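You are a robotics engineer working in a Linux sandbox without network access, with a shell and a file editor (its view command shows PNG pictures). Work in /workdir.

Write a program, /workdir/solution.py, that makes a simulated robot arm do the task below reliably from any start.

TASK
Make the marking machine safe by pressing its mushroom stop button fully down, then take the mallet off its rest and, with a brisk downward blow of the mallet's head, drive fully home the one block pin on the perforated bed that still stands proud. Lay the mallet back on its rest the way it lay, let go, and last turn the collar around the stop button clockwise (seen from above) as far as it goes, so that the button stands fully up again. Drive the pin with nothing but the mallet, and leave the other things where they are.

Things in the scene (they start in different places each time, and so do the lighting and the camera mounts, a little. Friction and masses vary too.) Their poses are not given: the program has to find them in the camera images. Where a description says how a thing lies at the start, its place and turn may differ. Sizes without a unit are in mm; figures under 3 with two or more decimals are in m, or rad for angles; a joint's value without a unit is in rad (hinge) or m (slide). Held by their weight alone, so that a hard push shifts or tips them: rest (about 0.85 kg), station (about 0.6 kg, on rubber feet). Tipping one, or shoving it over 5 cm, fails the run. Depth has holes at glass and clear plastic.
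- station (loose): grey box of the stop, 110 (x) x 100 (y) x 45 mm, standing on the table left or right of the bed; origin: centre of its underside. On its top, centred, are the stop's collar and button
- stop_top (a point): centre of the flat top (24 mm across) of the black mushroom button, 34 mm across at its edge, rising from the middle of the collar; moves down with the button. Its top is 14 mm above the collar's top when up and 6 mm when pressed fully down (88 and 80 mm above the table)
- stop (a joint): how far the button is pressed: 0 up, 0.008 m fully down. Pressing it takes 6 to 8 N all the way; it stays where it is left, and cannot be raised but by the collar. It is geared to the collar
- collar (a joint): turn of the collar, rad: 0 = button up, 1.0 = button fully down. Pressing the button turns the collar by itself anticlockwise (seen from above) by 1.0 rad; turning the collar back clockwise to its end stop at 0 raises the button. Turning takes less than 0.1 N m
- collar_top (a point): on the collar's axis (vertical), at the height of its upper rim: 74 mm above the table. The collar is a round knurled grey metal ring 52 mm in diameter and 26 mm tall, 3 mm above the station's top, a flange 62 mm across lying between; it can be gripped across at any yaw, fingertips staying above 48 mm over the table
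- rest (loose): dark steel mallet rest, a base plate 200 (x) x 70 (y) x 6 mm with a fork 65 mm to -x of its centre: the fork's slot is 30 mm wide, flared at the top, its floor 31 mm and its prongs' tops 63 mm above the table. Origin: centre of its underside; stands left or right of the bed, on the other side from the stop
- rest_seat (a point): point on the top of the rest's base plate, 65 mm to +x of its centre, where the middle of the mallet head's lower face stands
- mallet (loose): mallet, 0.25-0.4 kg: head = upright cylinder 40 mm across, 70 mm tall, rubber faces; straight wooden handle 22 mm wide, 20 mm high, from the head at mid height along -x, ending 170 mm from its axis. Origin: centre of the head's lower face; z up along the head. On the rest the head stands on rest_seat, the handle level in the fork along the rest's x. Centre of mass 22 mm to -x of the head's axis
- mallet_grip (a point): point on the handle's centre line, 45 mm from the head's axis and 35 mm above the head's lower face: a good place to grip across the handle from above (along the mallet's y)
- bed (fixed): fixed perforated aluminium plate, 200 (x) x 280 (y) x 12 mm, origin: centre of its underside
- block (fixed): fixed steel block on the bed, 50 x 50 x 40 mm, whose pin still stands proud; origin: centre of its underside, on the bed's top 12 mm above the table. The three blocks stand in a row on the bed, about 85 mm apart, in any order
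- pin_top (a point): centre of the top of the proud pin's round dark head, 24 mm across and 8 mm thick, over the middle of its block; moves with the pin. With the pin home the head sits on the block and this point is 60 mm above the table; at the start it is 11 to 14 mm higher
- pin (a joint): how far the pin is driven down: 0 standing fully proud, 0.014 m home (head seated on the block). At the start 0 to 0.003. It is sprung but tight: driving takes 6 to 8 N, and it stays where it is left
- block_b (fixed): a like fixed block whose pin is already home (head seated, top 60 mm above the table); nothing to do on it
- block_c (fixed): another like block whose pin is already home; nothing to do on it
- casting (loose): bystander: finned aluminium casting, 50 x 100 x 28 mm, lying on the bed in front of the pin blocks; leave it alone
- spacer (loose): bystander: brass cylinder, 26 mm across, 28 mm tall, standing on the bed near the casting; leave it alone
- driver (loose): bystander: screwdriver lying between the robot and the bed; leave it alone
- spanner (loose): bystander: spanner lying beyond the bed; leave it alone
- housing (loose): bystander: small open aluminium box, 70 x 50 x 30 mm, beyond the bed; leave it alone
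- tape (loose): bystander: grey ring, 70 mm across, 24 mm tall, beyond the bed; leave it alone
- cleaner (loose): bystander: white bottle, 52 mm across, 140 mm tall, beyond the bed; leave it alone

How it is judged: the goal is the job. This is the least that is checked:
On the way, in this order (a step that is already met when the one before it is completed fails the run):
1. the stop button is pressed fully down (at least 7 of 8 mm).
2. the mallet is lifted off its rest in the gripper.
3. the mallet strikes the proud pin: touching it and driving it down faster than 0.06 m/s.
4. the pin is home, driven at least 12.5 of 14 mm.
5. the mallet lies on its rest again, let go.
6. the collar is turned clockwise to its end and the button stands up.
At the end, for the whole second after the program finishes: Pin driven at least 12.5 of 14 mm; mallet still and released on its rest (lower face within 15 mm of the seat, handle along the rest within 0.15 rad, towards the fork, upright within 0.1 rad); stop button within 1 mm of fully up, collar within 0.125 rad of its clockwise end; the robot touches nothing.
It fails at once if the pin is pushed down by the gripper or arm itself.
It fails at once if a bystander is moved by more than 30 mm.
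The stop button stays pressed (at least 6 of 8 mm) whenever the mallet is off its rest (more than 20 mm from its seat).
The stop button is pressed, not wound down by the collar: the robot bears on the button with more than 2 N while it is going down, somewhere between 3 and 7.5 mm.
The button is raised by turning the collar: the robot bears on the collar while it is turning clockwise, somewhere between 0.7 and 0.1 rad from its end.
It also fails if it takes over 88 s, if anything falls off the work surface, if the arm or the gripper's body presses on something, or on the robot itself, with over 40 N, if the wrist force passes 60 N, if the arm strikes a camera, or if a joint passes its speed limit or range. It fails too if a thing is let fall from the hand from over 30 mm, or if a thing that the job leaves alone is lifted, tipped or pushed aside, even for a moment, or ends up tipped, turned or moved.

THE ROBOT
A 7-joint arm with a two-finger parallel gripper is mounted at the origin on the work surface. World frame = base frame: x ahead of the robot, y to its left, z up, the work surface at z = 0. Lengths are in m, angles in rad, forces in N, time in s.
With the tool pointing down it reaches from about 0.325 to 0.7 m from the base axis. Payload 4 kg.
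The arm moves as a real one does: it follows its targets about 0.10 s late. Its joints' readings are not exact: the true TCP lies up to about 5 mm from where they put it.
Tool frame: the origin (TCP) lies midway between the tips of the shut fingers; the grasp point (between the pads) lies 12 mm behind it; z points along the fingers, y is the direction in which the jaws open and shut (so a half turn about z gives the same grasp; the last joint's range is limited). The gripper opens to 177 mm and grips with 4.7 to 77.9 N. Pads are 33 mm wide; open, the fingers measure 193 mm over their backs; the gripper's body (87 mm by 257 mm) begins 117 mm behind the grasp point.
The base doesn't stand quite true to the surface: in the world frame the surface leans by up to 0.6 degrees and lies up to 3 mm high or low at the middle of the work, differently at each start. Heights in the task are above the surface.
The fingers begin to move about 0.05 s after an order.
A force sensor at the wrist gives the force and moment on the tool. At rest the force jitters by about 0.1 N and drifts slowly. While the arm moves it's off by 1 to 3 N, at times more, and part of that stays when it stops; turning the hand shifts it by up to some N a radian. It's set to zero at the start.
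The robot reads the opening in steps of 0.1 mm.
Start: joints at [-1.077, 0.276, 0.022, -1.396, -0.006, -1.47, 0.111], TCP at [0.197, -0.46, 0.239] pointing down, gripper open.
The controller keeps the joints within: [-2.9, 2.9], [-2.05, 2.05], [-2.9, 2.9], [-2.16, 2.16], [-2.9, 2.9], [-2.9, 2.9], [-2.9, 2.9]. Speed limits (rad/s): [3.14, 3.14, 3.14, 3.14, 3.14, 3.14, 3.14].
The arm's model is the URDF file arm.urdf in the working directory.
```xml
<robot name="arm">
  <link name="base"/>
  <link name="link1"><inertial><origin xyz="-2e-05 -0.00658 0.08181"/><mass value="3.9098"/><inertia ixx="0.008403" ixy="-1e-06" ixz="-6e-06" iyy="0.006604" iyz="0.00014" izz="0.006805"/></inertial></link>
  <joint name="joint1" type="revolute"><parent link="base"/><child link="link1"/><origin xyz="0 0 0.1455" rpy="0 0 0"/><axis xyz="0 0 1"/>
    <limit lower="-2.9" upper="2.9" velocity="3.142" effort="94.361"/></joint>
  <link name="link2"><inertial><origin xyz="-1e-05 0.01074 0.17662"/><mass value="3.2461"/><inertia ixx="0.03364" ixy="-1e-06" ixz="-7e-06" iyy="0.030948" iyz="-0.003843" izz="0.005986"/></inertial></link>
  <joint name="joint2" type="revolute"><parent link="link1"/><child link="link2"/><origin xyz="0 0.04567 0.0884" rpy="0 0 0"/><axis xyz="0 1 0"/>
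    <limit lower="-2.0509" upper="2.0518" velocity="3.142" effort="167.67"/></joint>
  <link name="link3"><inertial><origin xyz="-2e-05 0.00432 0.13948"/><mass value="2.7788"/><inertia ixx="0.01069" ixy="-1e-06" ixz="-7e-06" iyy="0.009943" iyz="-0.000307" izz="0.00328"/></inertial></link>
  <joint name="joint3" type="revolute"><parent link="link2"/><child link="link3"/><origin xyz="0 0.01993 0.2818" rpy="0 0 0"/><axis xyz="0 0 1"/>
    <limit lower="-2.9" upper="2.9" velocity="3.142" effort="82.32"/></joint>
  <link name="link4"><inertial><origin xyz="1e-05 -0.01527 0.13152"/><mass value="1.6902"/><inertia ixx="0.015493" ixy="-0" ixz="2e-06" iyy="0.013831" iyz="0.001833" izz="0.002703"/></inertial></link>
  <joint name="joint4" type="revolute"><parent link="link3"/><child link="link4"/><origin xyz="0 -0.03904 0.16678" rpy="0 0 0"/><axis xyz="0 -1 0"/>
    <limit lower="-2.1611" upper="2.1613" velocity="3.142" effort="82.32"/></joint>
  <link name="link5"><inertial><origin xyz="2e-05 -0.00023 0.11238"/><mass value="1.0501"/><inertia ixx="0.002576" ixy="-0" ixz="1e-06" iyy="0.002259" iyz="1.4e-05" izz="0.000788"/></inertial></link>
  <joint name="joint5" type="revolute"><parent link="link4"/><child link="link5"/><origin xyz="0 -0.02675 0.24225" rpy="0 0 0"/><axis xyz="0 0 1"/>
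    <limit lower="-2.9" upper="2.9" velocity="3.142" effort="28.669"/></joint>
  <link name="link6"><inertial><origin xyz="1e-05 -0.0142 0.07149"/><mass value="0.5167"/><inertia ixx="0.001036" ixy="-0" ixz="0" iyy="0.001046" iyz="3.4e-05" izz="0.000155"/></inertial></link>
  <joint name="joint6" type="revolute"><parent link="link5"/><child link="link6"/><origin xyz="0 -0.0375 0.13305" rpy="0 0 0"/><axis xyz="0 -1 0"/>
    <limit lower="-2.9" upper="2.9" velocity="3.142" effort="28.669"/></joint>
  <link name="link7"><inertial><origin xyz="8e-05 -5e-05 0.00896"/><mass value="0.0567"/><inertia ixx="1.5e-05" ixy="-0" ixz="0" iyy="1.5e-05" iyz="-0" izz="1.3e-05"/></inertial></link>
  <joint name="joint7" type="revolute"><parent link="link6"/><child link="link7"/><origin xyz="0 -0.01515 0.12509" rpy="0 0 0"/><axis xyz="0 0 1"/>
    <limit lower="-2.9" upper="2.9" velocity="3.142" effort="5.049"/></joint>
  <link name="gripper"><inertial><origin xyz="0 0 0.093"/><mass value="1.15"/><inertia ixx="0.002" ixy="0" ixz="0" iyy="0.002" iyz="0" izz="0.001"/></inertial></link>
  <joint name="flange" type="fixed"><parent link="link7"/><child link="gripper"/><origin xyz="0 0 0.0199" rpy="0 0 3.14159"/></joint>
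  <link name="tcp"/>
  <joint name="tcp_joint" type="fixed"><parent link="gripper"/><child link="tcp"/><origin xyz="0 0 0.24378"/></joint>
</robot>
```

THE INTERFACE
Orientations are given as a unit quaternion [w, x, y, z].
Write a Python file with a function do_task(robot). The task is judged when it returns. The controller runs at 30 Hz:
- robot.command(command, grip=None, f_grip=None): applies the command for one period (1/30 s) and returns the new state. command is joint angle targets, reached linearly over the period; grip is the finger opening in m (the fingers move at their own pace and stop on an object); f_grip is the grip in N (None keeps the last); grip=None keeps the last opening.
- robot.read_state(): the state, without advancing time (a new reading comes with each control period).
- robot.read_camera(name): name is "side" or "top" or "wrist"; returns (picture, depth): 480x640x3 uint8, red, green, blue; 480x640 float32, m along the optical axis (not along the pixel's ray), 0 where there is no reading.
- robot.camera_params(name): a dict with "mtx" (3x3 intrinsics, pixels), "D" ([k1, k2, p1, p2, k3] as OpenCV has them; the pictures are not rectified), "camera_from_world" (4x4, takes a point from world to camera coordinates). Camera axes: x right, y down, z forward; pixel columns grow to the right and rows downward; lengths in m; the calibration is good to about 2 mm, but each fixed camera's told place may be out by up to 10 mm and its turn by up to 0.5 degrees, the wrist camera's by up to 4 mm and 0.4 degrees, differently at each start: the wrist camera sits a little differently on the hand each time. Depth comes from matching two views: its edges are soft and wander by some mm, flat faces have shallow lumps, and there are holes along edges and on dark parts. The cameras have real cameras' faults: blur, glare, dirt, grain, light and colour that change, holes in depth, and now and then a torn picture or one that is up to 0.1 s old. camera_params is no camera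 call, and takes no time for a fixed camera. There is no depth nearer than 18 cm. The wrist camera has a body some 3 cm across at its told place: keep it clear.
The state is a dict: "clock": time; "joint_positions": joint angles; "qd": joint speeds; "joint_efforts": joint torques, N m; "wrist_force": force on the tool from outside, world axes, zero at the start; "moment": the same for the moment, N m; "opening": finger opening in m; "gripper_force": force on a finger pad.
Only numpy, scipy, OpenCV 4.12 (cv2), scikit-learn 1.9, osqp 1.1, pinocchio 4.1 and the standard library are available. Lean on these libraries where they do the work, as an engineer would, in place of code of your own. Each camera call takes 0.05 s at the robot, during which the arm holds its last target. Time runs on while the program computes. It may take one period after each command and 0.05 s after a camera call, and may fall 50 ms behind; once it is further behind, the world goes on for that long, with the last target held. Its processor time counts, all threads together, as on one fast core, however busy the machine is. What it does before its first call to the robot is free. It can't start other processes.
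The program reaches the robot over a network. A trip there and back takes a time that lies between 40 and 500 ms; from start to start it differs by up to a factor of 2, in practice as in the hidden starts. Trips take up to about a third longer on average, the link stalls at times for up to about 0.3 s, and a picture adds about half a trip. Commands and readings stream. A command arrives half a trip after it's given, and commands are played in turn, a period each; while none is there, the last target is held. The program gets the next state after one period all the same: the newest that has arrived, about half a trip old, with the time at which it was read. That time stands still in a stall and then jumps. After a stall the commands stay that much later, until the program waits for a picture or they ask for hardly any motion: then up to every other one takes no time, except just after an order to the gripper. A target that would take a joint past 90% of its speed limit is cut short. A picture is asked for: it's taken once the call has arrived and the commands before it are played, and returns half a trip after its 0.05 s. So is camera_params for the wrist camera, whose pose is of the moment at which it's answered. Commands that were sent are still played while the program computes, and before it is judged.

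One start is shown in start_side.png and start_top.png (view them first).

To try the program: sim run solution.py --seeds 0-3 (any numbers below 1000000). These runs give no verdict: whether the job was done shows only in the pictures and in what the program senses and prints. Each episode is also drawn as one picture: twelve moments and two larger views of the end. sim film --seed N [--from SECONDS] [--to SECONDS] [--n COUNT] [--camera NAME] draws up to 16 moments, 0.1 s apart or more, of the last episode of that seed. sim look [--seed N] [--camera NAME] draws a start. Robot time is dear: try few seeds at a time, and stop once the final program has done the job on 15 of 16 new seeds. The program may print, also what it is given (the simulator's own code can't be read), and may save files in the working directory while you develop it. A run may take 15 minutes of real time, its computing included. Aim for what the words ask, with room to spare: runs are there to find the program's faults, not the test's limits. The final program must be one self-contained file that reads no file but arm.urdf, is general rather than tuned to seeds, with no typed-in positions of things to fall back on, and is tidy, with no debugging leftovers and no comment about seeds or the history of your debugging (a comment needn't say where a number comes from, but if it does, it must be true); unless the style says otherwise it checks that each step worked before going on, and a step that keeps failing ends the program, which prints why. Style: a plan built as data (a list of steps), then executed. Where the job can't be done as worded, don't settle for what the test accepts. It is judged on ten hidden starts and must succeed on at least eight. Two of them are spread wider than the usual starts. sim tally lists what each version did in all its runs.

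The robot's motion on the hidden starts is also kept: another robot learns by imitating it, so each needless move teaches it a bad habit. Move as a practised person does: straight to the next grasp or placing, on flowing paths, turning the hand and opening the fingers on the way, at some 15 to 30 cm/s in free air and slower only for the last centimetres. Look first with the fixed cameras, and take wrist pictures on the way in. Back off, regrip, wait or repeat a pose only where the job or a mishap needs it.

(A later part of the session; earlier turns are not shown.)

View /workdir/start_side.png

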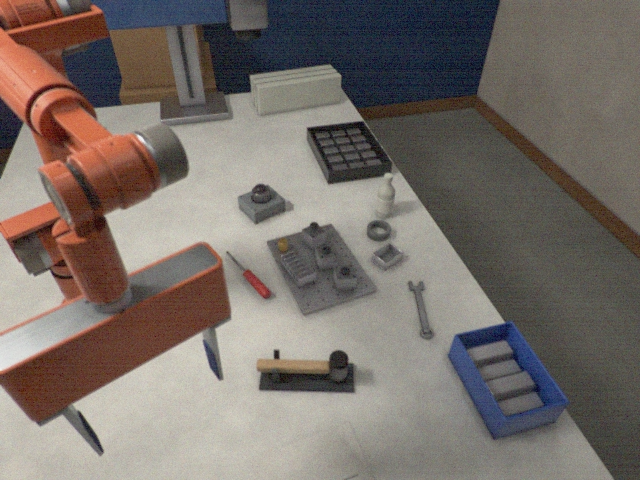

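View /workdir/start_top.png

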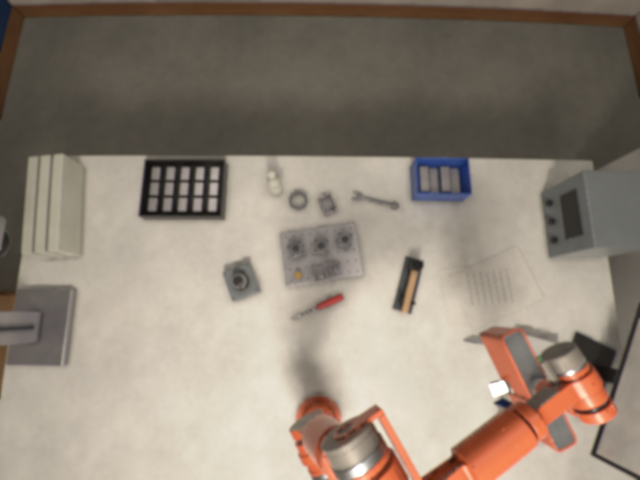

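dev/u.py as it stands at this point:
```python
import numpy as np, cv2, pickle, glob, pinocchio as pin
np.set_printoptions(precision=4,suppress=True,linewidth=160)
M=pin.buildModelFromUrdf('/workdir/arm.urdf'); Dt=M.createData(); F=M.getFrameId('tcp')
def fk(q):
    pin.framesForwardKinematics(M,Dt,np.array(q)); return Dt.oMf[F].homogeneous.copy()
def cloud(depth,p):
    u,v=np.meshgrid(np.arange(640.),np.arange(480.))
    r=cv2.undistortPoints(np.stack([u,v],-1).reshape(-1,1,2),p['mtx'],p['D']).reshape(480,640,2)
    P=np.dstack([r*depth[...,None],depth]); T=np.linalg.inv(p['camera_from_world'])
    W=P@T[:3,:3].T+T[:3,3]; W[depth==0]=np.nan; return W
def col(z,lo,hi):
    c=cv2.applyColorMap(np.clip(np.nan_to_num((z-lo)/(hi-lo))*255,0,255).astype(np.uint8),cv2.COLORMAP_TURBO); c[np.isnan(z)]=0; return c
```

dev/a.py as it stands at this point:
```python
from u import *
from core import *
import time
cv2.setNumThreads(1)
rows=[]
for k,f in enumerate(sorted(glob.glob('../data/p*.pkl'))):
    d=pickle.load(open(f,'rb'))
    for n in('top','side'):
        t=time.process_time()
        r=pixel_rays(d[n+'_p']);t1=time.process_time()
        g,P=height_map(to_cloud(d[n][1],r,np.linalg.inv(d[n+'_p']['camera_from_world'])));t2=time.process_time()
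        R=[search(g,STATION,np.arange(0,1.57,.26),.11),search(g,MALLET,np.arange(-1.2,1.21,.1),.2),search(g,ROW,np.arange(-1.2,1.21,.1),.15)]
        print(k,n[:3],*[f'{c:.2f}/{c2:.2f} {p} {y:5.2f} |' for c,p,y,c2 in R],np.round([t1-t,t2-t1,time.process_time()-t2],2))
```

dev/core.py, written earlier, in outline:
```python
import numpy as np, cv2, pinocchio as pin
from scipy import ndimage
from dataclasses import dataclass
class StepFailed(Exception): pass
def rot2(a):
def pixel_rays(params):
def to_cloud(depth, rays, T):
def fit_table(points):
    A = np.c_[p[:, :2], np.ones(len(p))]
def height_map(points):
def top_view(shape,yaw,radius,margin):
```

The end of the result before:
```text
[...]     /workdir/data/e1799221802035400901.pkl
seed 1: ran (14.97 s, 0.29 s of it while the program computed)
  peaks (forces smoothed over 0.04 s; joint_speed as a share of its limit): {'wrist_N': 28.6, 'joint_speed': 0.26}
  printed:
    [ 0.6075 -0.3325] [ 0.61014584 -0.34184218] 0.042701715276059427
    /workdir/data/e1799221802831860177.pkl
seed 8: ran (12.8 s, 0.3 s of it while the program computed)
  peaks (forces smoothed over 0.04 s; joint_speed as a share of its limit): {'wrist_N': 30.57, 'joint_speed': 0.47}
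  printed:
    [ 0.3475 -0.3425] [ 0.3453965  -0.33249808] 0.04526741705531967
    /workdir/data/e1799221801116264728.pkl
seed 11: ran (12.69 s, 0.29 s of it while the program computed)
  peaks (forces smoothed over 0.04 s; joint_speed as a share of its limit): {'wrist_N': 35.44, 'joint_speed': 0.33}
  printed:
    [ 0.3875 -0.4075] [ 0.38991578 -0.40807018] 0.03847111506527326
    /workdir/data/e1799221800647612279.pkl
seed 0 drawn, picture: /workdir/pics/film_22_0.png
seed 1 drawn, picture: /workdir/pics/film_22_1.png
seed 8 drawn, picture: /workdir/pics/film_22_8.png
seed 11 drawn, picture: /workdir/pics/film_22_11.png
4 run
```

```bash
cd /workdir/dev; cat > a.py <<'E'
from u import *
rows=[]
for k,f in enumerate(sorted(glob.glob('../data/e*.pkl'))):
    d=pickle.load(open(f,'rb'))
    pw,st=d['par']['wrist']; H=np.linalg.inv(pw['camera_from_world']@fk(st['joint_positions']))
    r=[];r2=[]
    for n,i,(im,dep),st in d['pics'][3:]:
        p=dict(pw); p['camera_from_world']=np.linalg.inv(fk(st['joint_positions'])@H)
        r.append(im[:370,:,::-1]); r2.append(col(cloud(dep,p)[:370,:,2],-.01,.1))
    rows+=[np.hstack(r),np.hstack(r2)]
    if k in(0,2):
        i0=d['pics'][3][1]
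        for i in list(range(20,i0,5))+list(range(i0,i0+125,2)):
            q,g,fg,st=d['log'][i]; a,b=fk(q),fk(st['joint_positions'])
            print(i,'%.3f'%st['clock'],a[:3,3]*1000,((b-a)[:3,3]*1000).round(2),st['wrist_force'].round(1),st['moment'].round(2),'%.1f'%(st['opening']*1000))
cv2.imwrite('m.png',np.vstack(rows[:4]));cv2.imwrite('m2.png',np.vstack(rows[4:]))
E
python3 a.py
```

View /workdir/dev/m.png

View /workdir/dev/m2.png

```text
20 1.658 [ 350.9606 -407.5445  177.0633] [-57.06 -21.05  28.14] [-0.6  0.5  0.2] [ 0.02 -0.   -0.01] 76.1
25 1.833 [ 367.8432 -401.7756  170.2224] [-22.78  -6.74  12.14] [ 3.3 -0.2 -0.3] [ 0.12 -0.2   0.02] 41.1
30 1.992 [ 368.3933 -401.5896  170.    ] [-0.74  1.49  2.87] [ 1.2  0.1 -1. ] [ 0.05 -0.1   0.  ] 9.4
35 2.158 [ 368.3933 -401.5896  170.    ] [1.7  1.46 1.18] [ 0.2 -0.1  0.2] [-0. -0.  0.] 0.4
37 2.450 [ 368.4062 -401.5935  169.9515] [0.87 0.75 0.3 ] [ 0.2 -0.3  0.4] [-0.01 -0.   -0.01] 0.4
39 2.517 [ 368.701  -401.6819  168.8469] [0.47 0.76 1.31] [ 0.2 -0.1  0.5] [ 0.01  0.   -0.  ] 0.4
41 2.575 [ 369.6368 -401.9617  165.3357] [-0.59  0.93  4.75] [ 0.1 -0.2  0.4] [ 0.01 -0.01 -0.01] 0.4
43 2.642 [ 371.3469 -402.4723  158.9152] [-2.23  1.08 10.95] [-0.  -0.   0.6] [ 0.01  0.01 -0.  ] 0.4
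45 2.708 [ 373.7932 -403.2156  149.7955] [-3.98  1.17 19.2 ] [-0.1 -0.  -0. ] [ 0.02 -0.01  0.  ] 0.4
47 2.775 [ 376.7564 -404.1078  138.7085] [-5.83  0.92 28.4 ] [ 0.4 -0.1  2.3] [0.01 0.01 0.  ] 0.4
49 2.850 [ 379.9608 -405.0727  126.7189] [-7.76  0.75 33.41] [ 0.2 -0.6  1.9] [0.01 0.   0.  ] 0.4
51 2.917 [ 383.0837 -406.013   115.0342] [-9.52  0.95 35.66] [-0.6 -0.   1.2] [ 0.01  0.01 -0.01] 0.4
53 2.983 [ 385.8152 -406.8355  104.814 ] [-10.35   0.91  34.75] [-0.3  0.3  0.7] [ 0. -0. -0.] 0.4
55 3.050 [ 387.9005 -407.4572   96.9798] [-9.87  0.36 30.72] [ 0.7 -0.6  0.6] [0.01 0.   0.01] 0.4
57 3.100 [ 389.2294 -407.8614   92.0283] [-9.17 -0.06 26.88] [ 0.6 -1.3  1. ] [ 0.01 -0.    0.01] 0.4
59 3.175 [ 389.818  -408.0404   89.8355] [-6.66 -0.8  17.17] [-0.7  0.  -0.9] [ 0.01 -0.03  0.01] 0.4
61 3.242 [ 389.9158 -408.0702   89.4711] [-4.07 -1.56  9.22] [ 0.7 -1.1 -0.5] [-0.   -0.01 -0.  ] 0.4
63 3.317 [ 389.9158 -408.0702   89.4711] [-1.79 -1.78  3.27] [ 0.5 -0.2 -0.7] [ 0.   -0.01 -0.  ] 0.4
65 3.383 [ 389.9158 -408.0702   89.4711] [-0.93 -1.41  0.88] [-0.   0.3 -0.8] [ 0.   -0.03 -0.  ] 0.4
67 3.450 [ 389.9158 -408.0702   89.4711] [-0.37 -1.14  0.34] [ 0.4 -0.   0.3] [-0.   -0.01 -0.  ] 0.4
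69 3.483 [ 389.9158 -408.0702   89.4711] [-0.18 -1.01  0.34] [0.4 0.2 0.4] [ 0.01 -0.01 -0.  ] 0.4
71 3.575 [ 389.9157 -408.0701   89.2045] [ 0.1  -0.61  0.51] [ 0.  -0.2  0.2] [ 0.02 -0.01  0.  ] 0.4
73 3.650 [ 389.9157 -408.0701   88.6711] [ 0.11 -0.46  1.01] [ 0.1 -0.1  0.3] [ 0.   -0.01 -0.01] 0.4
75 3.700 [ 389.9157 -408.0701   88.1378] [ 0.09 -0.37  1.5 ] [-0.1  0.   0.3] [ 0.02 -0.02 -0.  ] 0.4
77 3.717 [ 389.9157 -408.0701   87.6045] [ 0.07 -0.32  2.  ] [0.  0.  0.1] [-0.   -0.01  0.  ] 0.4
79 3.717 [ 389.9157 -408.0701   87.0711] [ 0.07 -0.32  2.53] [0.  0.  0.1] [-0.   -0.01  0.  ] 0.4
81 3.717 [ 389.9157 -408.0701   86.5378] [ 0.07 -0.32  3.07] [0.  0.  0.1] [-0.   -0.01  0.  ] 0.4
83 3.975 [ 389.9157 -408.0701   86.0045] [ 0.01 -0.08  2.55] [ 0.1 -0.   0.2] [ 0.01 -0.01  0.  ] 0.4
85 4.042 [ 389.9157 -408.0701   85.4711] [ 0.02 -0.09  3.02] [0.2 0.  0.3] [ 0.01 -0.01 -0.  ] 0.4
87 4.092 [ 389.9157 -408.0701   84.9378] [ 0.04 -0.1   3.33] [ 0.1 -0.4  0.3] [ 0.01 -0.02  0.  ] 0.4
89 4.183 [ 389.9157 -408.0701   84.4045] [-0.01 -0.05  3.13] [-0.2 -0.  -0.1] [ 0.   -0.01 -0.01] 0.4
91 4.250 [ 389.9157 -408.0701   83.8711] [-0.02 -0.03  3.11] [-0.   0.3 -0. ] [ 0.   -0.   -0.01] 0.4
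93 4.308 [ 389.9157 -408.0701   83.3378] [-0.02 -0.01  3.16] [ 0.1 -0.  -0.2] [ 0.01 -0.01  0.  ] 0.4
95 4.358 [ 389.9157 -408.0701   82.8045] [-0.03 -0.01  3.28] [ 0.5 -0.1 -0. ] [ 0.01 -0.01  0.  ] 0.4
97 4.450 [ 389.9157 -408.0701   82.2711] [-0.02  0.    3.08] [0.1 0.1 0.2] [ 0.   -0.01 -0.  ] 0.4
99 4.517 [ 389.9157 -408.0701   81.7378] [-0.01  0.01  3.07] [0.1 0.  0.1] [ 0.02 -0.   -0.01] 0.4
101 4.567 [ 389.9157 -408.0701   81.2045] [-0.01  0.01  3.21] [ 0.1 -0.   0.1] [ 0.   -0.01  0.  ] 0.4
103 4.642 [ 389.9157 -408.0701   80.6711] [-0.    0.02  3.14] [-0.  -0.   0.3] [ 0.01 -0.01  0.01] 0.4
105 4.708 [ 389.9157 -408.0701   80.1378] [-0.    0.    3.38] [0.3 0.1 1.8] [ 0.12 -0.05  0.01] 0.4
107 4.775 [ 389.9157 -408.0701   79.6045] [-0.01  0.02  3.87] [0.1 0.2 4.7] [ 0.06 -0.03 -0.01] 0.4
109 4.833 [ 389.9157 -408.0701   79.0711] [-0.01  0.03  4.32] [0.1 0.2 6.2] [ 0.05 -0.01 -0.  ] 0.4
111 4.917 [ 389.9157 -408.0701   78.5378] [-0.01  0.02  4.35] [0.1 0.2 6.3] [ 0.06 -0.02 -0.  ] 0.4
113 4.975 [ 389.9157 -408.0701   78.0045] [-0.01  0.02  4.46] [ 0.1 -0.5  6.5] [ 0.06 -0.03 -0.01] 0.4
115 5.050 [ 389.9157 -408.0701   77.4711] [-0.01  0.02  4.42] [-0.2 -0.2  6.6] [ 0.04 -0.01 -0.  ] 0.4
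117 5.117 [ 389.9157 -408.0701   76.9378] [-0.01  0.02  4.45] [-0.4  0.1  6.9] [ 0.04 -0.   -0.01] 0.4
119 5.158 [ 389.9157 -408.0701   76.4045] [-0.    0.03  4.66] [-0.1  0.1  6.7] [ 0.04  0.01 -0.01] 0.4
121 5.250 [ 389.9157 -408.0701   75.8711] [-0.01  0.02  4.48] [ 0.1 -0.1  6.8] [ 0.06 -0.03 -0.  ] 0.4
123 5.317 [ 389.9157 -408.0701   75.3378] [-0.02  0.02  4.5 ] [-0.2  0.2  6.8] [ 0.06 -0.03 -0.01] 0.4
125 5.375 [ 389.9157 -408.0701   74.8045] [-0.01  0.02  4.58] [-0.3  0.3  7. ] [ 0.06 -0.01 -0.  ] 0.4
127 5.450 [ 389.9157 -408.0701   74.2711] [-0.01  0.02  4.52] [-0.1  0.1  7. ] [ 0.05 -0.01 -0.01] 0.4
129 5.517 [ 389.9157 -408.0701   73.7378] [-0.01  0.02  4.54] [0.  0.1 7.1] [ 0.03  0.01 -0.01] 0.4
131 5.575 [ 389.9157 -408.0701   73.2045] [-0.01  0.03  4.62] [-0.1 -0.2  7.2] [ 0.04  0.   -0.01] 0.4
133 5.650 [ 389.9157 -408.0701   72.6711] [-0.02  0.01  4.57] [0.  0.3 7. ] [ 0.07 -0.04 -0.01] 0.4
135 5.717 [ 389.9157 -408.0701   72.1378] [-0.02  0.01  4.59] [-0.2 -0.3  7.2] [ 0.07 -0.03 -0.01] 0.4
137 5.758 [ 389.9157 -408.0701   71.6045] [-0.01  0.01  4.8 ] [ 0.1 -0.4  7.3] [ 0.07 -0.03 -0.  ] 0.4
139 5.833 [ 389.9157 -408.0701   71.0711] [-0.02  0.01  4.75] [ 0.1 -0.2  7.3] [ 0.07 -0.03 -0.02] 0.4
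141 5.908 [ 389.9157 -408.0701   70.5378] [-0.   -0.03  4.86] [0.2 0.4 9.3] [ 0.22  0.04 -0.01] 0.4
143 5.983 [ 389.9157 -408.0701   70.0045] [ 0.02 -0.05  5.34] [-0.8  1.  12.8] [ 0.36  0.17 -0.01] 0.4
145 6.050 [ 389.9157 -408.0701   69.4711] [ 0.05 -0.06  5.83] [-1.3  1.4 15.3] [ 0.47  0.31 -0.01] 0.4
147 6.108 [ 389.9157 -408.0701   68.9378] [ 0.07 -0.09  6.33] [-1.8  2.  17.7] [ 0.6   0.42 -0.01] 0.4
149 6.175 [ 389.9157 -408.0701   68.4045] [ 0.09 -0.12  6.83] [-2.3  2.6 20. ] [ 0.74  0.53 -0.  ] 0.4
151 6.242 [ 389.9157 -408.0701   68.1378] [ 0.11 -0.14  7.05] [-2.7  3.  22.6] [ 0.87  0.66 -0.01] 0.4
153 6.317 [ 389.9157 -408.0701   68.1378] [ 0.13 -0.17  7.02] [-3.3  3.6 25.2] [ 1.    0.77 -0.01] 0.4
155 6.367 [ 389.9157 -408.0701   68.1378] [ 0.15 -0.19  6.99] [-3.7  3.9 27.1] [ 1.1   0.88 -0.02] 0.4
157 6.433 [ 389.9157 -408.0701   68.1378] [ 0.16 -0.22  6.95] [-4.   4.7 29.4] [ 1.27  0.95 -0.01] 0.4
159 6.500 [ 389.9157 -408.0701   68.1378] [ 0.18 -0.26  6.92] [-4.5  5.4 31.8] [ 1.44  1.06 -0.  ] 0.4
161 6.575 [ 389.9154 -408.0698   69.0099] [ 0.19 -0.29  6.01] [-4.6  6.  34.3] [ 1.62  1.1  -0.01] 0.4
20 1.992 [ 288.041  -439.7222  222.8811] [-66.74 -13.97  12.97] [-0.6  0.4  0.3] [-0.01  0.07  0.  ] 89.5
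25 2.133 [ 342.1078 -428.1431  213.4934] [-93.57 -19.7   17.26] [-1.5  0.2  0.9] [0.01 0.05 0.01] 61.0
30 2.317 [ 401.8218 -415.3545  203.1251] [-104.16  -22.08   19.13] [-1.6  2.1  2.6] [-0.01  0.05  0.01] 24.4
35 2.492 [ 460.8943 -402.7033  192.8683] [-104.52  -22.6    19.3 ] [-2.5  0.5 -0.8] [ 0.01  0.04 -0.  ] 1.1
40 2.642 [ 513.1416 -391.5138  183.7965] [-102.01  -22.68   19.01] [-0.5 -0.2 -0.5] [0.   0.01 0.01] 0.4
45 2.833 [ 553.5335 -382.8633  176.7832] [-74.57 -15.37  14.33] [ 0.1  1.4 -0.2] [-0.01 -0.01  0.01] 0.4
50 2.992 [ 579.2419 -377.3575  172.3194] [-51.29 -10.57  10.41] [ 0.1 -2.4  0.5] [ 0.02 -0.05  0.02] 0.4
55 3.150 [ 590.6878 -374.9033  170.3301] [-27.37  -4.8    5.88] [ 1.1  0.3 -0.8] [ 0.03 -0.12  0.01] 0.4
60 3.317 [ 592.5999 -374.4967  170.    ] [-7.   -0.21  2.3 ] [ 0.9 -1.7 -0.4] [ 0.03 -0.03 -0.  ] 0.4
65 3.492 [ 592.5999 -374.4967  170.    ] [1.79 1.83 0.45] [-0.4  0.4 -0.3] [ 0.03 -0.    0.01] 0.4
70 3.958 [ 592.6118 -374.4924  169.9343] [1.02 1.19 0.1 ] [-0.8  0.  -0.2] [0.01 0.02 0.01] 0.4
72 4.025 [ 592.8756 -374.3966  168.4675] [0.54 0.84 1.53] [-0.9  0.2 -0. ] [0.01 0.03 0.01] 0.4
74 4.092 [ 593.6889 -374.0988  163.9299] [-0.56  0.19  6.06] [-0.7 -0.1 -0. ] [0.01 0.03 0.01] 0.4
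76 4.142 [ 595.1429 -373.5831  155.9176] [-2.18 -0.52 14.07] [-0.7 -0.4 -0.2] [0.01 0.01 0.01] 0.4
78 4.225 [ 597.1089 -372.8767  145.0299] [-4.29 -1.44 24.95] [-0.6 -0.2  0. ] [0.01 0.02 0.02] 0.4
80 4.300 [ 599.3648 -372.0662  132.5372] [-6.56 -2.32 37.11] [-0.5 -0.1  1. ] [ 0.01  0.01 -0.  ] 0.4
82 4.358 [ 601.6207 -371.2557  120.0444] [-8.65 -3.35 46.99] [-0.9 -0.3  0.7] [-0.01  0.02  0.01] 0.4
84 4.425 [ 603.5868 -370.5494  109.1567] [-9.64 -4.4  50.45] [-1.6 -0.2  0.5] [0.01 0.02 0.  ] 0.4
86 4.500 [ 605.0237 -370.0238  101.1444] [-9.61 -4.87 46.55] [-0.7 -0.1 -0.4] [0.   0.05 0.01] 0.4
88 4.567 [ 605.8505 -369.7337   96.6068] [-8.69 -4.78 38.88] [ 0.1  0.2 -0.7] [-0.01  0.02  0.01] 0.4
90 4.592 [ 606.1177 -369.6399   95.14  ] [-8.24 -4.63 35.62] [-0.  -0.4 -1.1] [-0.01  0.03  0.  ] 0.4
92 4.692 [ 606.1297 -369.6358   95.0743] [-5.32 -3.16 17.99] [-1.2 -1.6 -0.2] [-0.    0.   -0.01] 0.4
94 4.767 [ 606.1297 -369.6358   95.0743] [-3.26 -1.9   8.07] [-1.5 -1.5 -0.7] [0.01 0.01 0.01] 0.4
96 4.833 [ 606.1297 -369.6358   95.0743] [-1.66 -0.7   2.78] [-0.1  0.2 -1.4] [ 0.04 -0.03  0.  ] 0.4
98 4.892 [ 606.1297 -369.6358   95.0743] [-1.04 -0.53  0.85] [-0.5 -0.2 -0.5] [0.01 0.02 0.01] 0.4
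100 4.950 [ 606.1297 -369.6358   95.0743] [-0.59 -0.53  0.49] [-0.5  0.1 -0.2] [0.01 0.02 0.01] 0.4
102 5.017 [ 606.1297 -369.6357   94.541 ] [-0.28 -0.5   0.91] [-0.6 -0.3 -0.2] [ 0.    0.01 -0.  ] 0.4
104 5.067 [ 606.1297 -369.6357   94.0077] [-0.22 -0.39  1.34] [-0.6 -0.2 -0.3] [0.01 0.02 0.01] 0.4
106 5.158 [ 606.1297 -369.6357   93.4743] [-0.12 -0.24  1.76] [-1.  -0.3 -0.3] [0.02 0.02 0.01] 0.4
108 5.225 [ 606.1297 -369.6357   92.941 ] [-0.05 -0.18  2.13] [-0.5 -0.4  0.1] [-0.01  0.02  0.01] 0.4
110 5.300 [ 606.1297 -369.6357   92.4077] [-0.05 -0.11  2.31] [-0.5 -0.3 -0.1] [0.01 0.03 0.  ] 0.4
112 5.358 [ 606.1297 -369.6357   91.8743] [ 0.   -0.1   2.53] [-0.7 -0.1  0.1] [0.01 0.02 0.01] 0.4
114 5.425 [ 606.1297 -369.6357   91.341 ] [ 0.02 -0.08  2.66] [-0.7 -0.1 -0.1] [ 0.01  0.02 -0.  ] 0.4
116 5.500 [ 606.1297 -369.6357   90.8077] [ 0.04 -0.09  2.59] [-0.9 -0.4 -0. ] [0.   0.01 0.01] 0.4
118 5.567 [ 606.1297 -369.6357   90.2743] [-0.   -0.05  2.45] [-0.8 -0.4  0.2] [0.   0.02 0.  ] 0.4
120 5.633 [ 606.1297 -369.6357   89.741 ] [-0.   -0.04  2.37] [-0.9  0.  -0.1] [ 0.    0.03 -0.  ] 0.4
122 5.683 [ 606.1297 -369.6357   89.2077] [-0.01 -0.03  2.46] [-0.4 -0.   0.3] [0.   0.02 0.01] 0.4
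124 5.750 [ 606.1297 -369.6357   88.6743] [-0.01 -0.01  2.42] [-0.4 -0.4  0.1] [0.   0.01 0.  ] 0.4
126 5.825 [ 606.1297 -369.6357   88.141 ] [-0.01 -0.01  2.32] [-0.5 -0.3  0. ] [-0.    0.02  0.01] 0.4
128 5.900 [ 606.1297 -369.6357   87.6077] [-0.    0.01  2.24] [-0.5 -0.5  0.2] [0.   0.01 0.01] 0.4
130 5.958 [ 606.1297 -369.6357   87.0743] [-0.    0.01  2.37] [-0.4 -0.1  0. ] [-0.    0.02  0.01] 0.4
132 6.000 [ 606.1297 -369.6357   86.541 ] [0.02 0.01 2.62] [-0.2  0.   0.3] [0.01 0.   0.  ] 0.4
134 6.092 [ 606.1297 -369.6357   86.0077] [0.01 0.02 2.42] [-0.4  0.1 -0.2] [0.01 0.01 0.01] 0.4
136 6.150 [ 606.1297 -369.6357   85.4743] [0.02 0.03 2.49] [-0.6  0.   0. ] [0.01 0.02 0.01] 0.4
138 6.217 [ 606.1297 -369.6357   84.941 ] [0.02 0.04 2.48] [-0.6 -0.6  0.1] [-0.  0.  0.] 0.4
140 6.292 [ 606.1297 -369.6357   84.4077] [0.02 0.04 2.41] [-0.8 -0.4  0. ] [ 0.    0.01 -0.  ] 0.4
142 6.358 [ 606.1297 -369.6357   83.8743] [0.03 0.06 2.41] [-0.5 -0.1 -0.1] [0.   0.02 0.  ] 0.4
144 6.433 [ 606.1297 -369.6357   83.341 ] [0.03 0.06 2.35] [-0.8 -0.1 -0.1] [0.01 0.02 0.  ] 0.4
146 6.500 [ 606.1297 -369.6357   82.8077] [0.06 0.05 2.6 ] [-1.   0.2  1.4] [0.09 0.1  0.01] 0.4
148 6.550 [ 606.1297 -369.6357   82.2743] [0.07 0.04 3.08] [-1.4  0.4  3.8] [0.19 0.21 0.02] 0.4
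150 6.625 [ 606.1297 -369.6357   81.741 ] [0.09 0.01 3.49] [-2.   1.   6.4] [0.34 0.36 0.01] 0.4
152 6.692 [ 606.1297 -369.6357   81.2077] [0.09 0.02 3.63] [-1.5  1.1  6.3] [0.31 0.35 0.01] 0.4
154 6.767 [ 606.1297 -369.6357   80.6743] [0.09 0.02 3.76] [-2.   1.   6.1] [0.32 0.39 0.01] 0.4
156 6.825 [ 606.1297 -369.6357   80.141 ] [0.1  0.03 3.97] [-1.9  1.   6.3] [0.33 0.39 0.01] 0.4
158 6.900 [ 606.1297 -369.6357   79.6077] [0.09 0.03 3.99] [-2.3  1.1  7. ] [0.33 0.42 0.02] 0.4
160 6.958 [ 606.1297 -369.6357   79.0743] [0.1  0.04 4.06] [-2.4  1.   6.7] [0.33 0.44 0.01] 0.4
162 7.025 [ 606.1297 -369.6357   78.541 ] [0.09 0.03 4.07] [-2.1  1.   6.6] [0.36 0.42 0.01] 0.4
164 7.092 [ 606.1297 -369.6357   78.0077] [0.09 0.03 4.09] [-2.4  1.4  6.9] [0.38 0.41 0.01] 0.4
166 7.158 [ 606.1297 -369.6357   77.4743] [0.09 0.04 4.11] [-2.1  1.6  7.3] [0.37 0.42 0.  ] 0.4
168 7.217 [ 606.1297 -369.6357   76.941 ] [0.09 0.05 4.19] [-2.3  1.5  6.8] [0.38 0.42 0.02] 0.4
170 7.250 [ 606.1297 -369.6357   76.4077] [0.09 0.05 4.46] [-2.2  1.4  6.5] [0.37 0.44 0.01] 0.4
172 7.325 [ 606.1297 -369.6357   75.8743] [0.09 0.05 4.42] [-1.9  1.2  6.9] [0.37 0.44 0.01] 0.4
174 7.417 [ 606.1297 -369.6357   75.341 ] [0.09 0.06 4.24] [-2.4  1.1  7. ] [0.37 0.45 0.01] 0.4
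176 7.483 [ 606.1297 -369.6357   74.8077] [0.08 0.06 4.25] [-2.1  1.1  6.9] [0.36 0.45 0.01] 0.4
178 7.550 [ 606.1297 -369.6357   74.2743] [0.08 0.07 4.27] [-1.9  1.2  7.1] [0.36 0.47 0.02] 0.4
180 7.617 [ 606.1297 -369.6357   73.741 ] [0.08 0.07 4.28] [-2.2  1.2  7. ] [0.36 0.47 0.02] 0.4
182 7.700 [ 606.1297 -369.6357   73.2077] [0.08 0.06 4.18] [-2.1  1.5  7. ] [0.41 0.46 0.02] 0.4
184 7.767 [ 606.1297 -369.6357   72.6743] [0.1  0.05 4.55] [-2.6  1.9 10.1] [0.54 0.59 0.01] 0.4
186 7.833 [ 606.1297 -369.6357   72.141 ] [0.11 0.03 5.04] [-3.   2.3 12.4] [0.65 0.71 0.01] 0.4
188 7.883 [ 606.1297 -369.6357   71.6077] [0.12 0.   5.54] [-3.2  2.7 14.1] [0.79 0.77 0.01] 0.4
190 7.967 [ 606.1297 -369.6357   71.0743] [ 0.14 -0.03  6.02] [-3.8  3.4 16.7] [0.96 0.91 0.02] 0.4
192 8.033 [ 606.1297 -369.6357   70.541 ] [ 0.15 -0.06  6.52] [-4.3  3.8 19. ] [1.09 1.03 0.  ] 0.4
194 8.092 [ 606.1297 -369.6357   70.2743] [ 0.17 -0.08  6.75] [-4.6  4.4 21.1] [1.2  1.12 0.  ] 0.4
```

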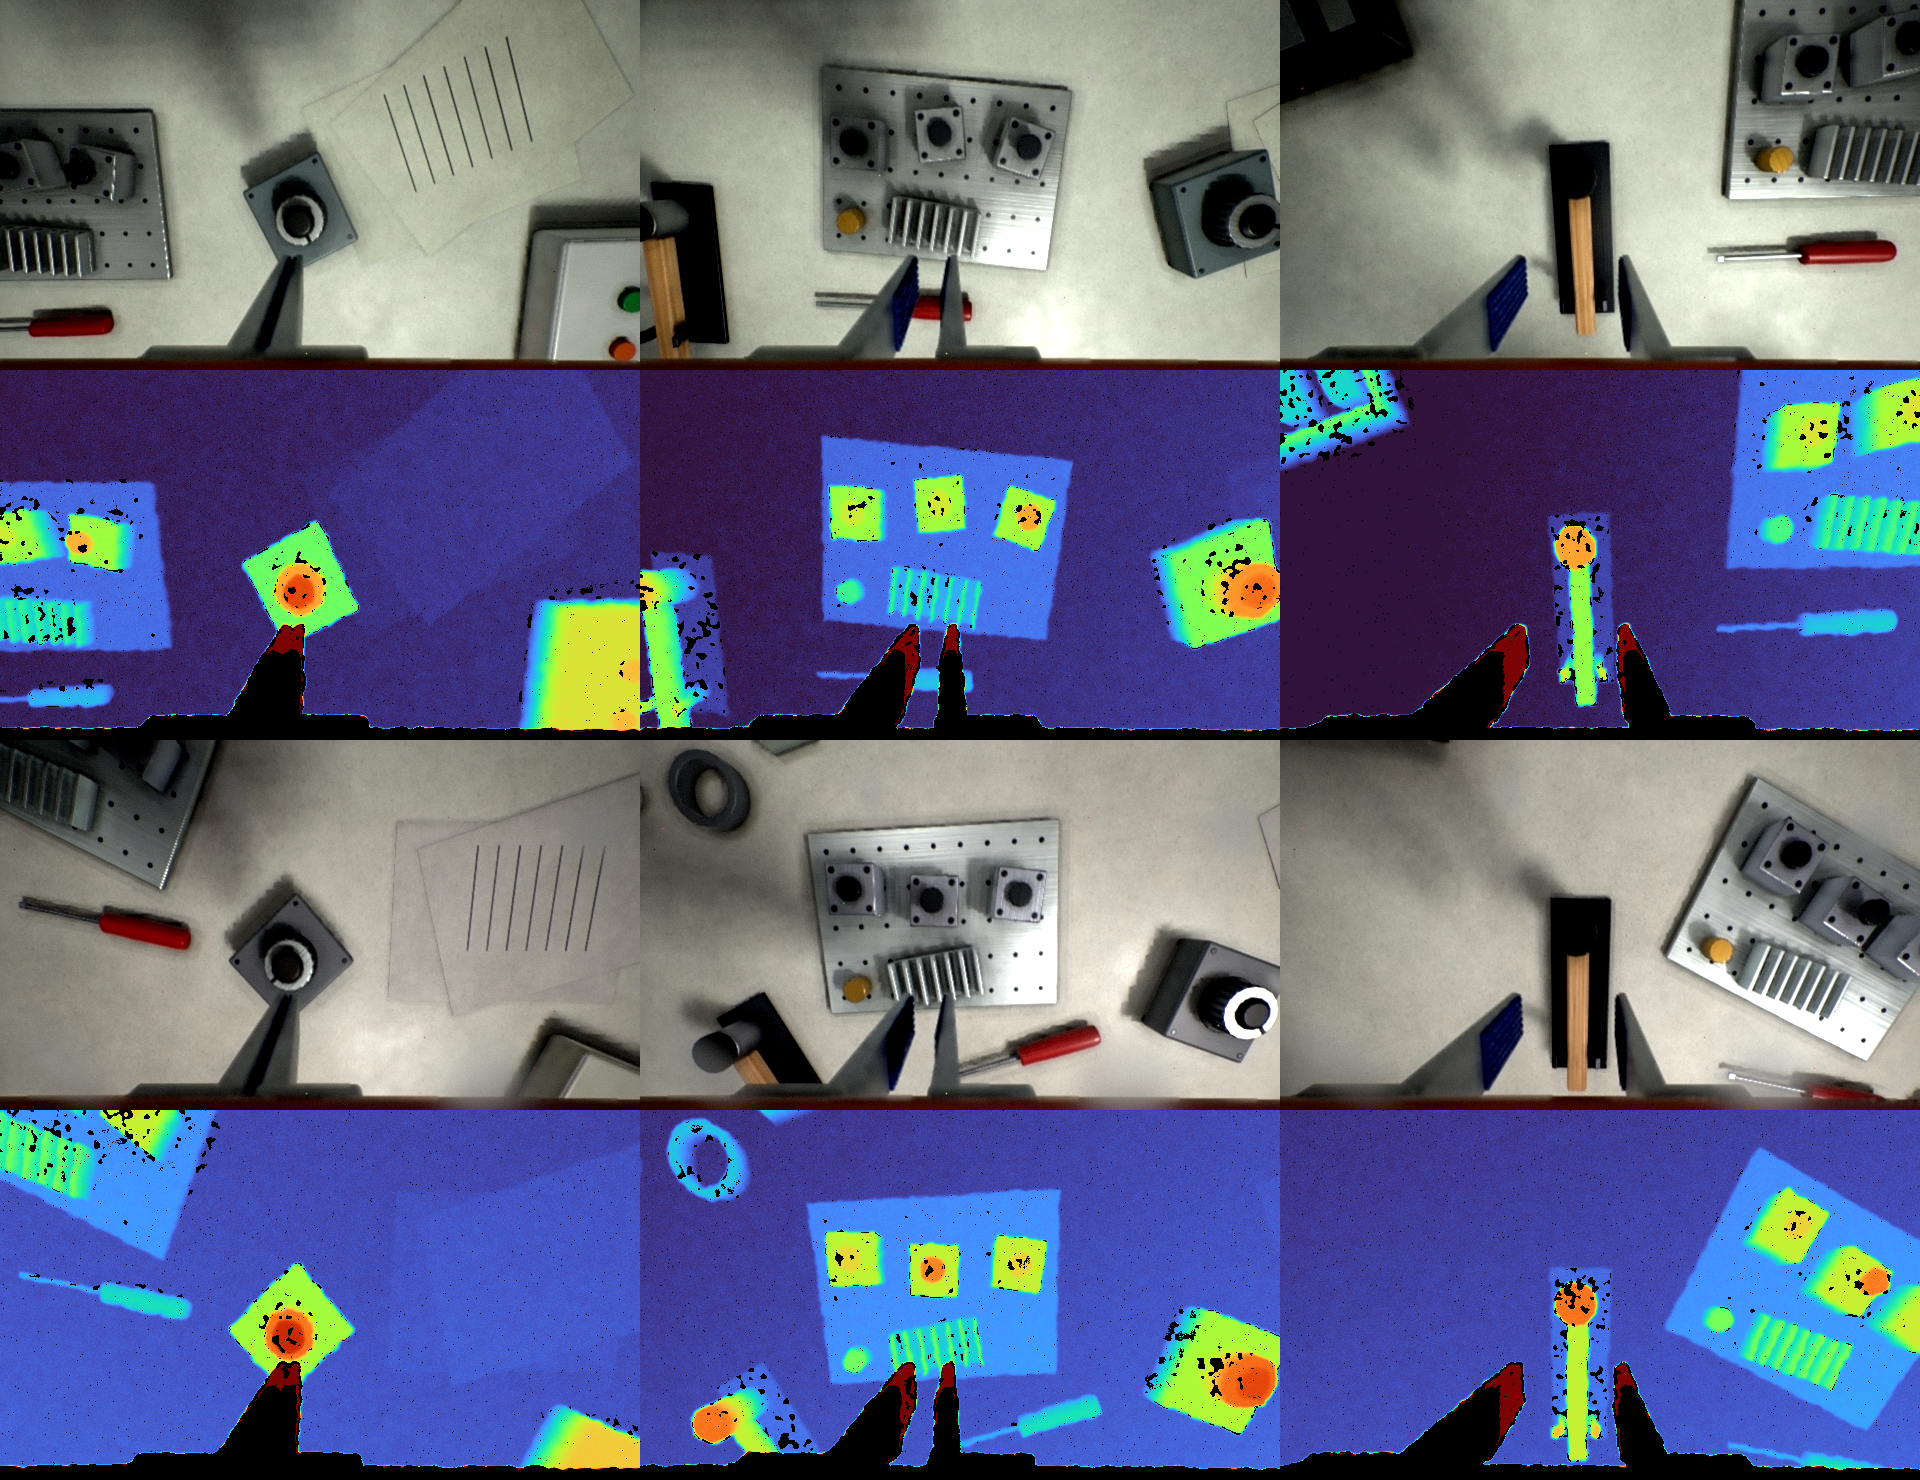

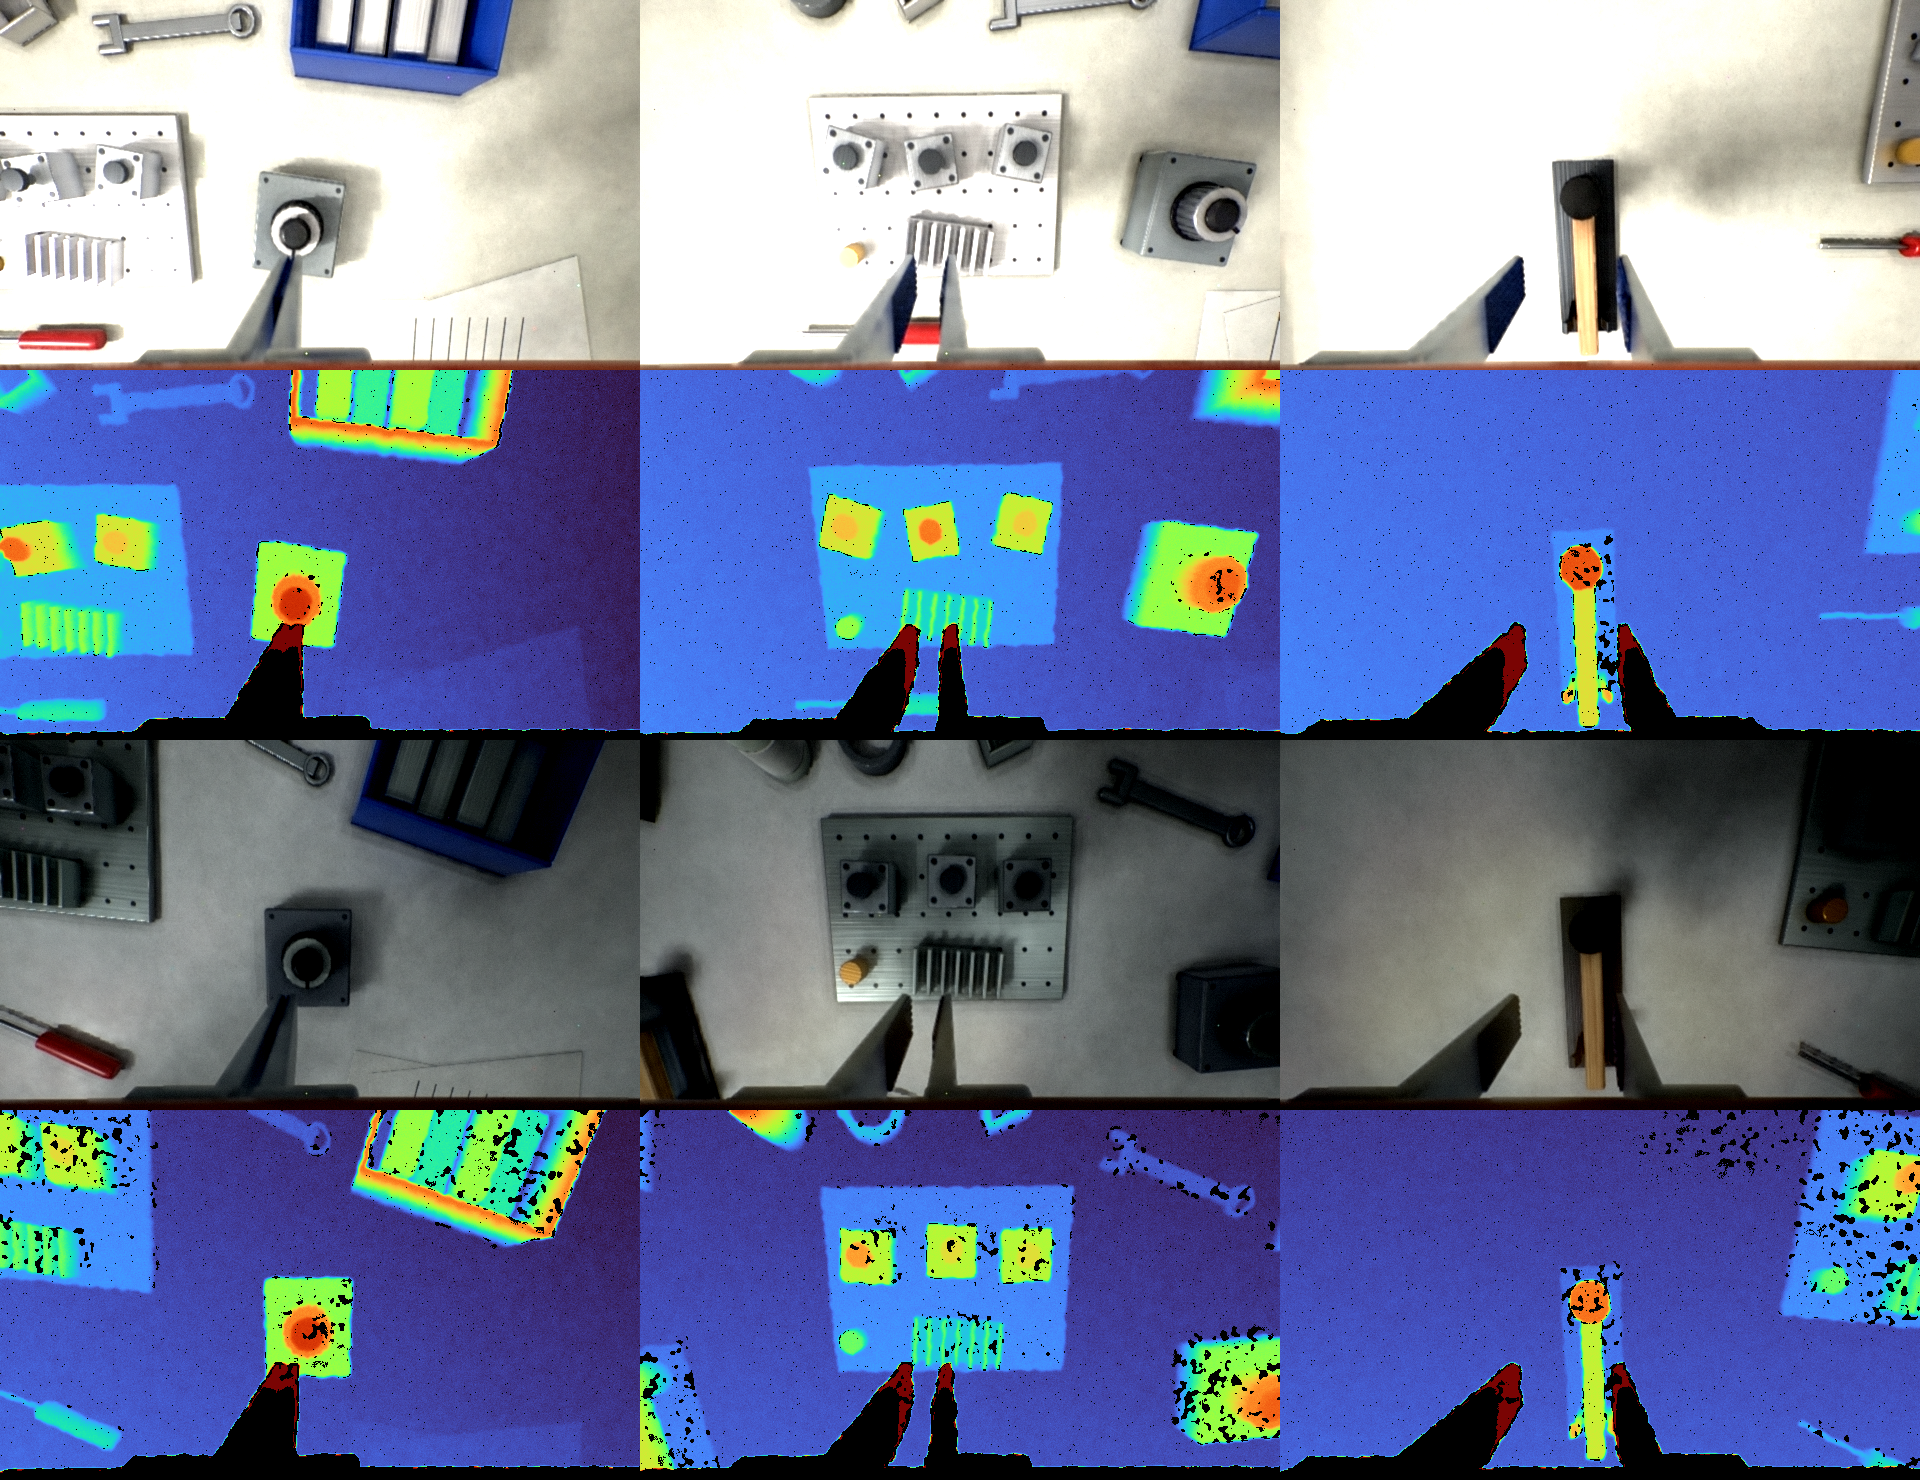

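```bash
cd /workdir/dev; cat > a.py <<'E'
from u import *
from core import *
for k,f in enumerate(sorted(glob.glob('../data/p*.pkl'))):
    d=pickle.load(open(f,'rb')); out=[]
    for n in('top','side'):
        g,P=height_map(to_cloud(d[n][1],pixel_rays(d[n+'_p']),np.linalg.inv(d[n+'_p']['camera_from_world'])))
        g[g>.12]=0
        if n=='top': c,p,yaw,_=search(g,ROW,np.arange(-1.2,1.21,.1),.15)
        pk=[]
        for y in(-.085,0,.085):
            b=p+rot2(yaw)@[0,y]; Q=P[(np.linalg.norm(P[:,:2]-b,axis=1)<.04)&(P[:,2]>.04)&(P[:,2]<.09)]
            pk.append(np.percentile(Q[:,2],93)*1000)
        out.append(np.array(pk))
    s=out[0]+out[1]
    print(k,out[0].round(1),out[1].round(1),out[0].argmax(),out[1].argmax(),(np.sort(s)[-1]-np.sort(s)[-2]).round(1))
E
python3 a.py
```

```text
0 [57.9 69.1 55. ] [57.4 67.7 62. ] 1 1 19.8
1 [59.3 57.2 65.1] [53.6 57.5 67.6] 2 2 18.0
2 [68.7 58.9 58. ] [67.1 57.3 57.8] 0 0 19.6
3 [61.1 58.2 65.6] [58.6 60.8 67.9] 2 2 13.8
4 [58.9 68.3 60.3] [59.3 67.6 55.5] 1 1 17.7
5 [57.6 64.6 57.2] [58.2 66.4 57.9] 1 1 15.2
6 [57.8 68.3 57.5] [55.3 63.8 55.3] 1 1 18.9
7 [67.8 62.1 57.3] [66.2 55.9 56.6] 0 0 16.0
8 [58.7 64.9 59.4] [57.9 68.4 56.1] 1 1 16.6
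9 [55.8 56.6 65.8] [61.6 58.8 63.2] 2 2 11.5
10 [57.6 72.6 59.1] [57.6 66.2 55.4] 1 1 23.6
11 [65.9 57.3 57.5] [69.2 54.9 58.6] 0 0 18.9
12 [59.9 56.6 71.7] [57.  60.3 61.6] 2 2 16.3
13 [65.2 57.9 70.1] [57.3 60.  63.4] 2 2 11.0
14 [58.  70.2 60.3] [58.5 67.4 55.9] 1 1 21.1
15 [56.7 65.4 60.6] [58.1 66.1 56.3] 1 1 14.5
16 [70.1 57.7 61.4] [67.3 58.1 56.7] 0 0 19.3
17 [61.  60.3 70. ] [58.  58.7 62.6] 2 2 13.5
```

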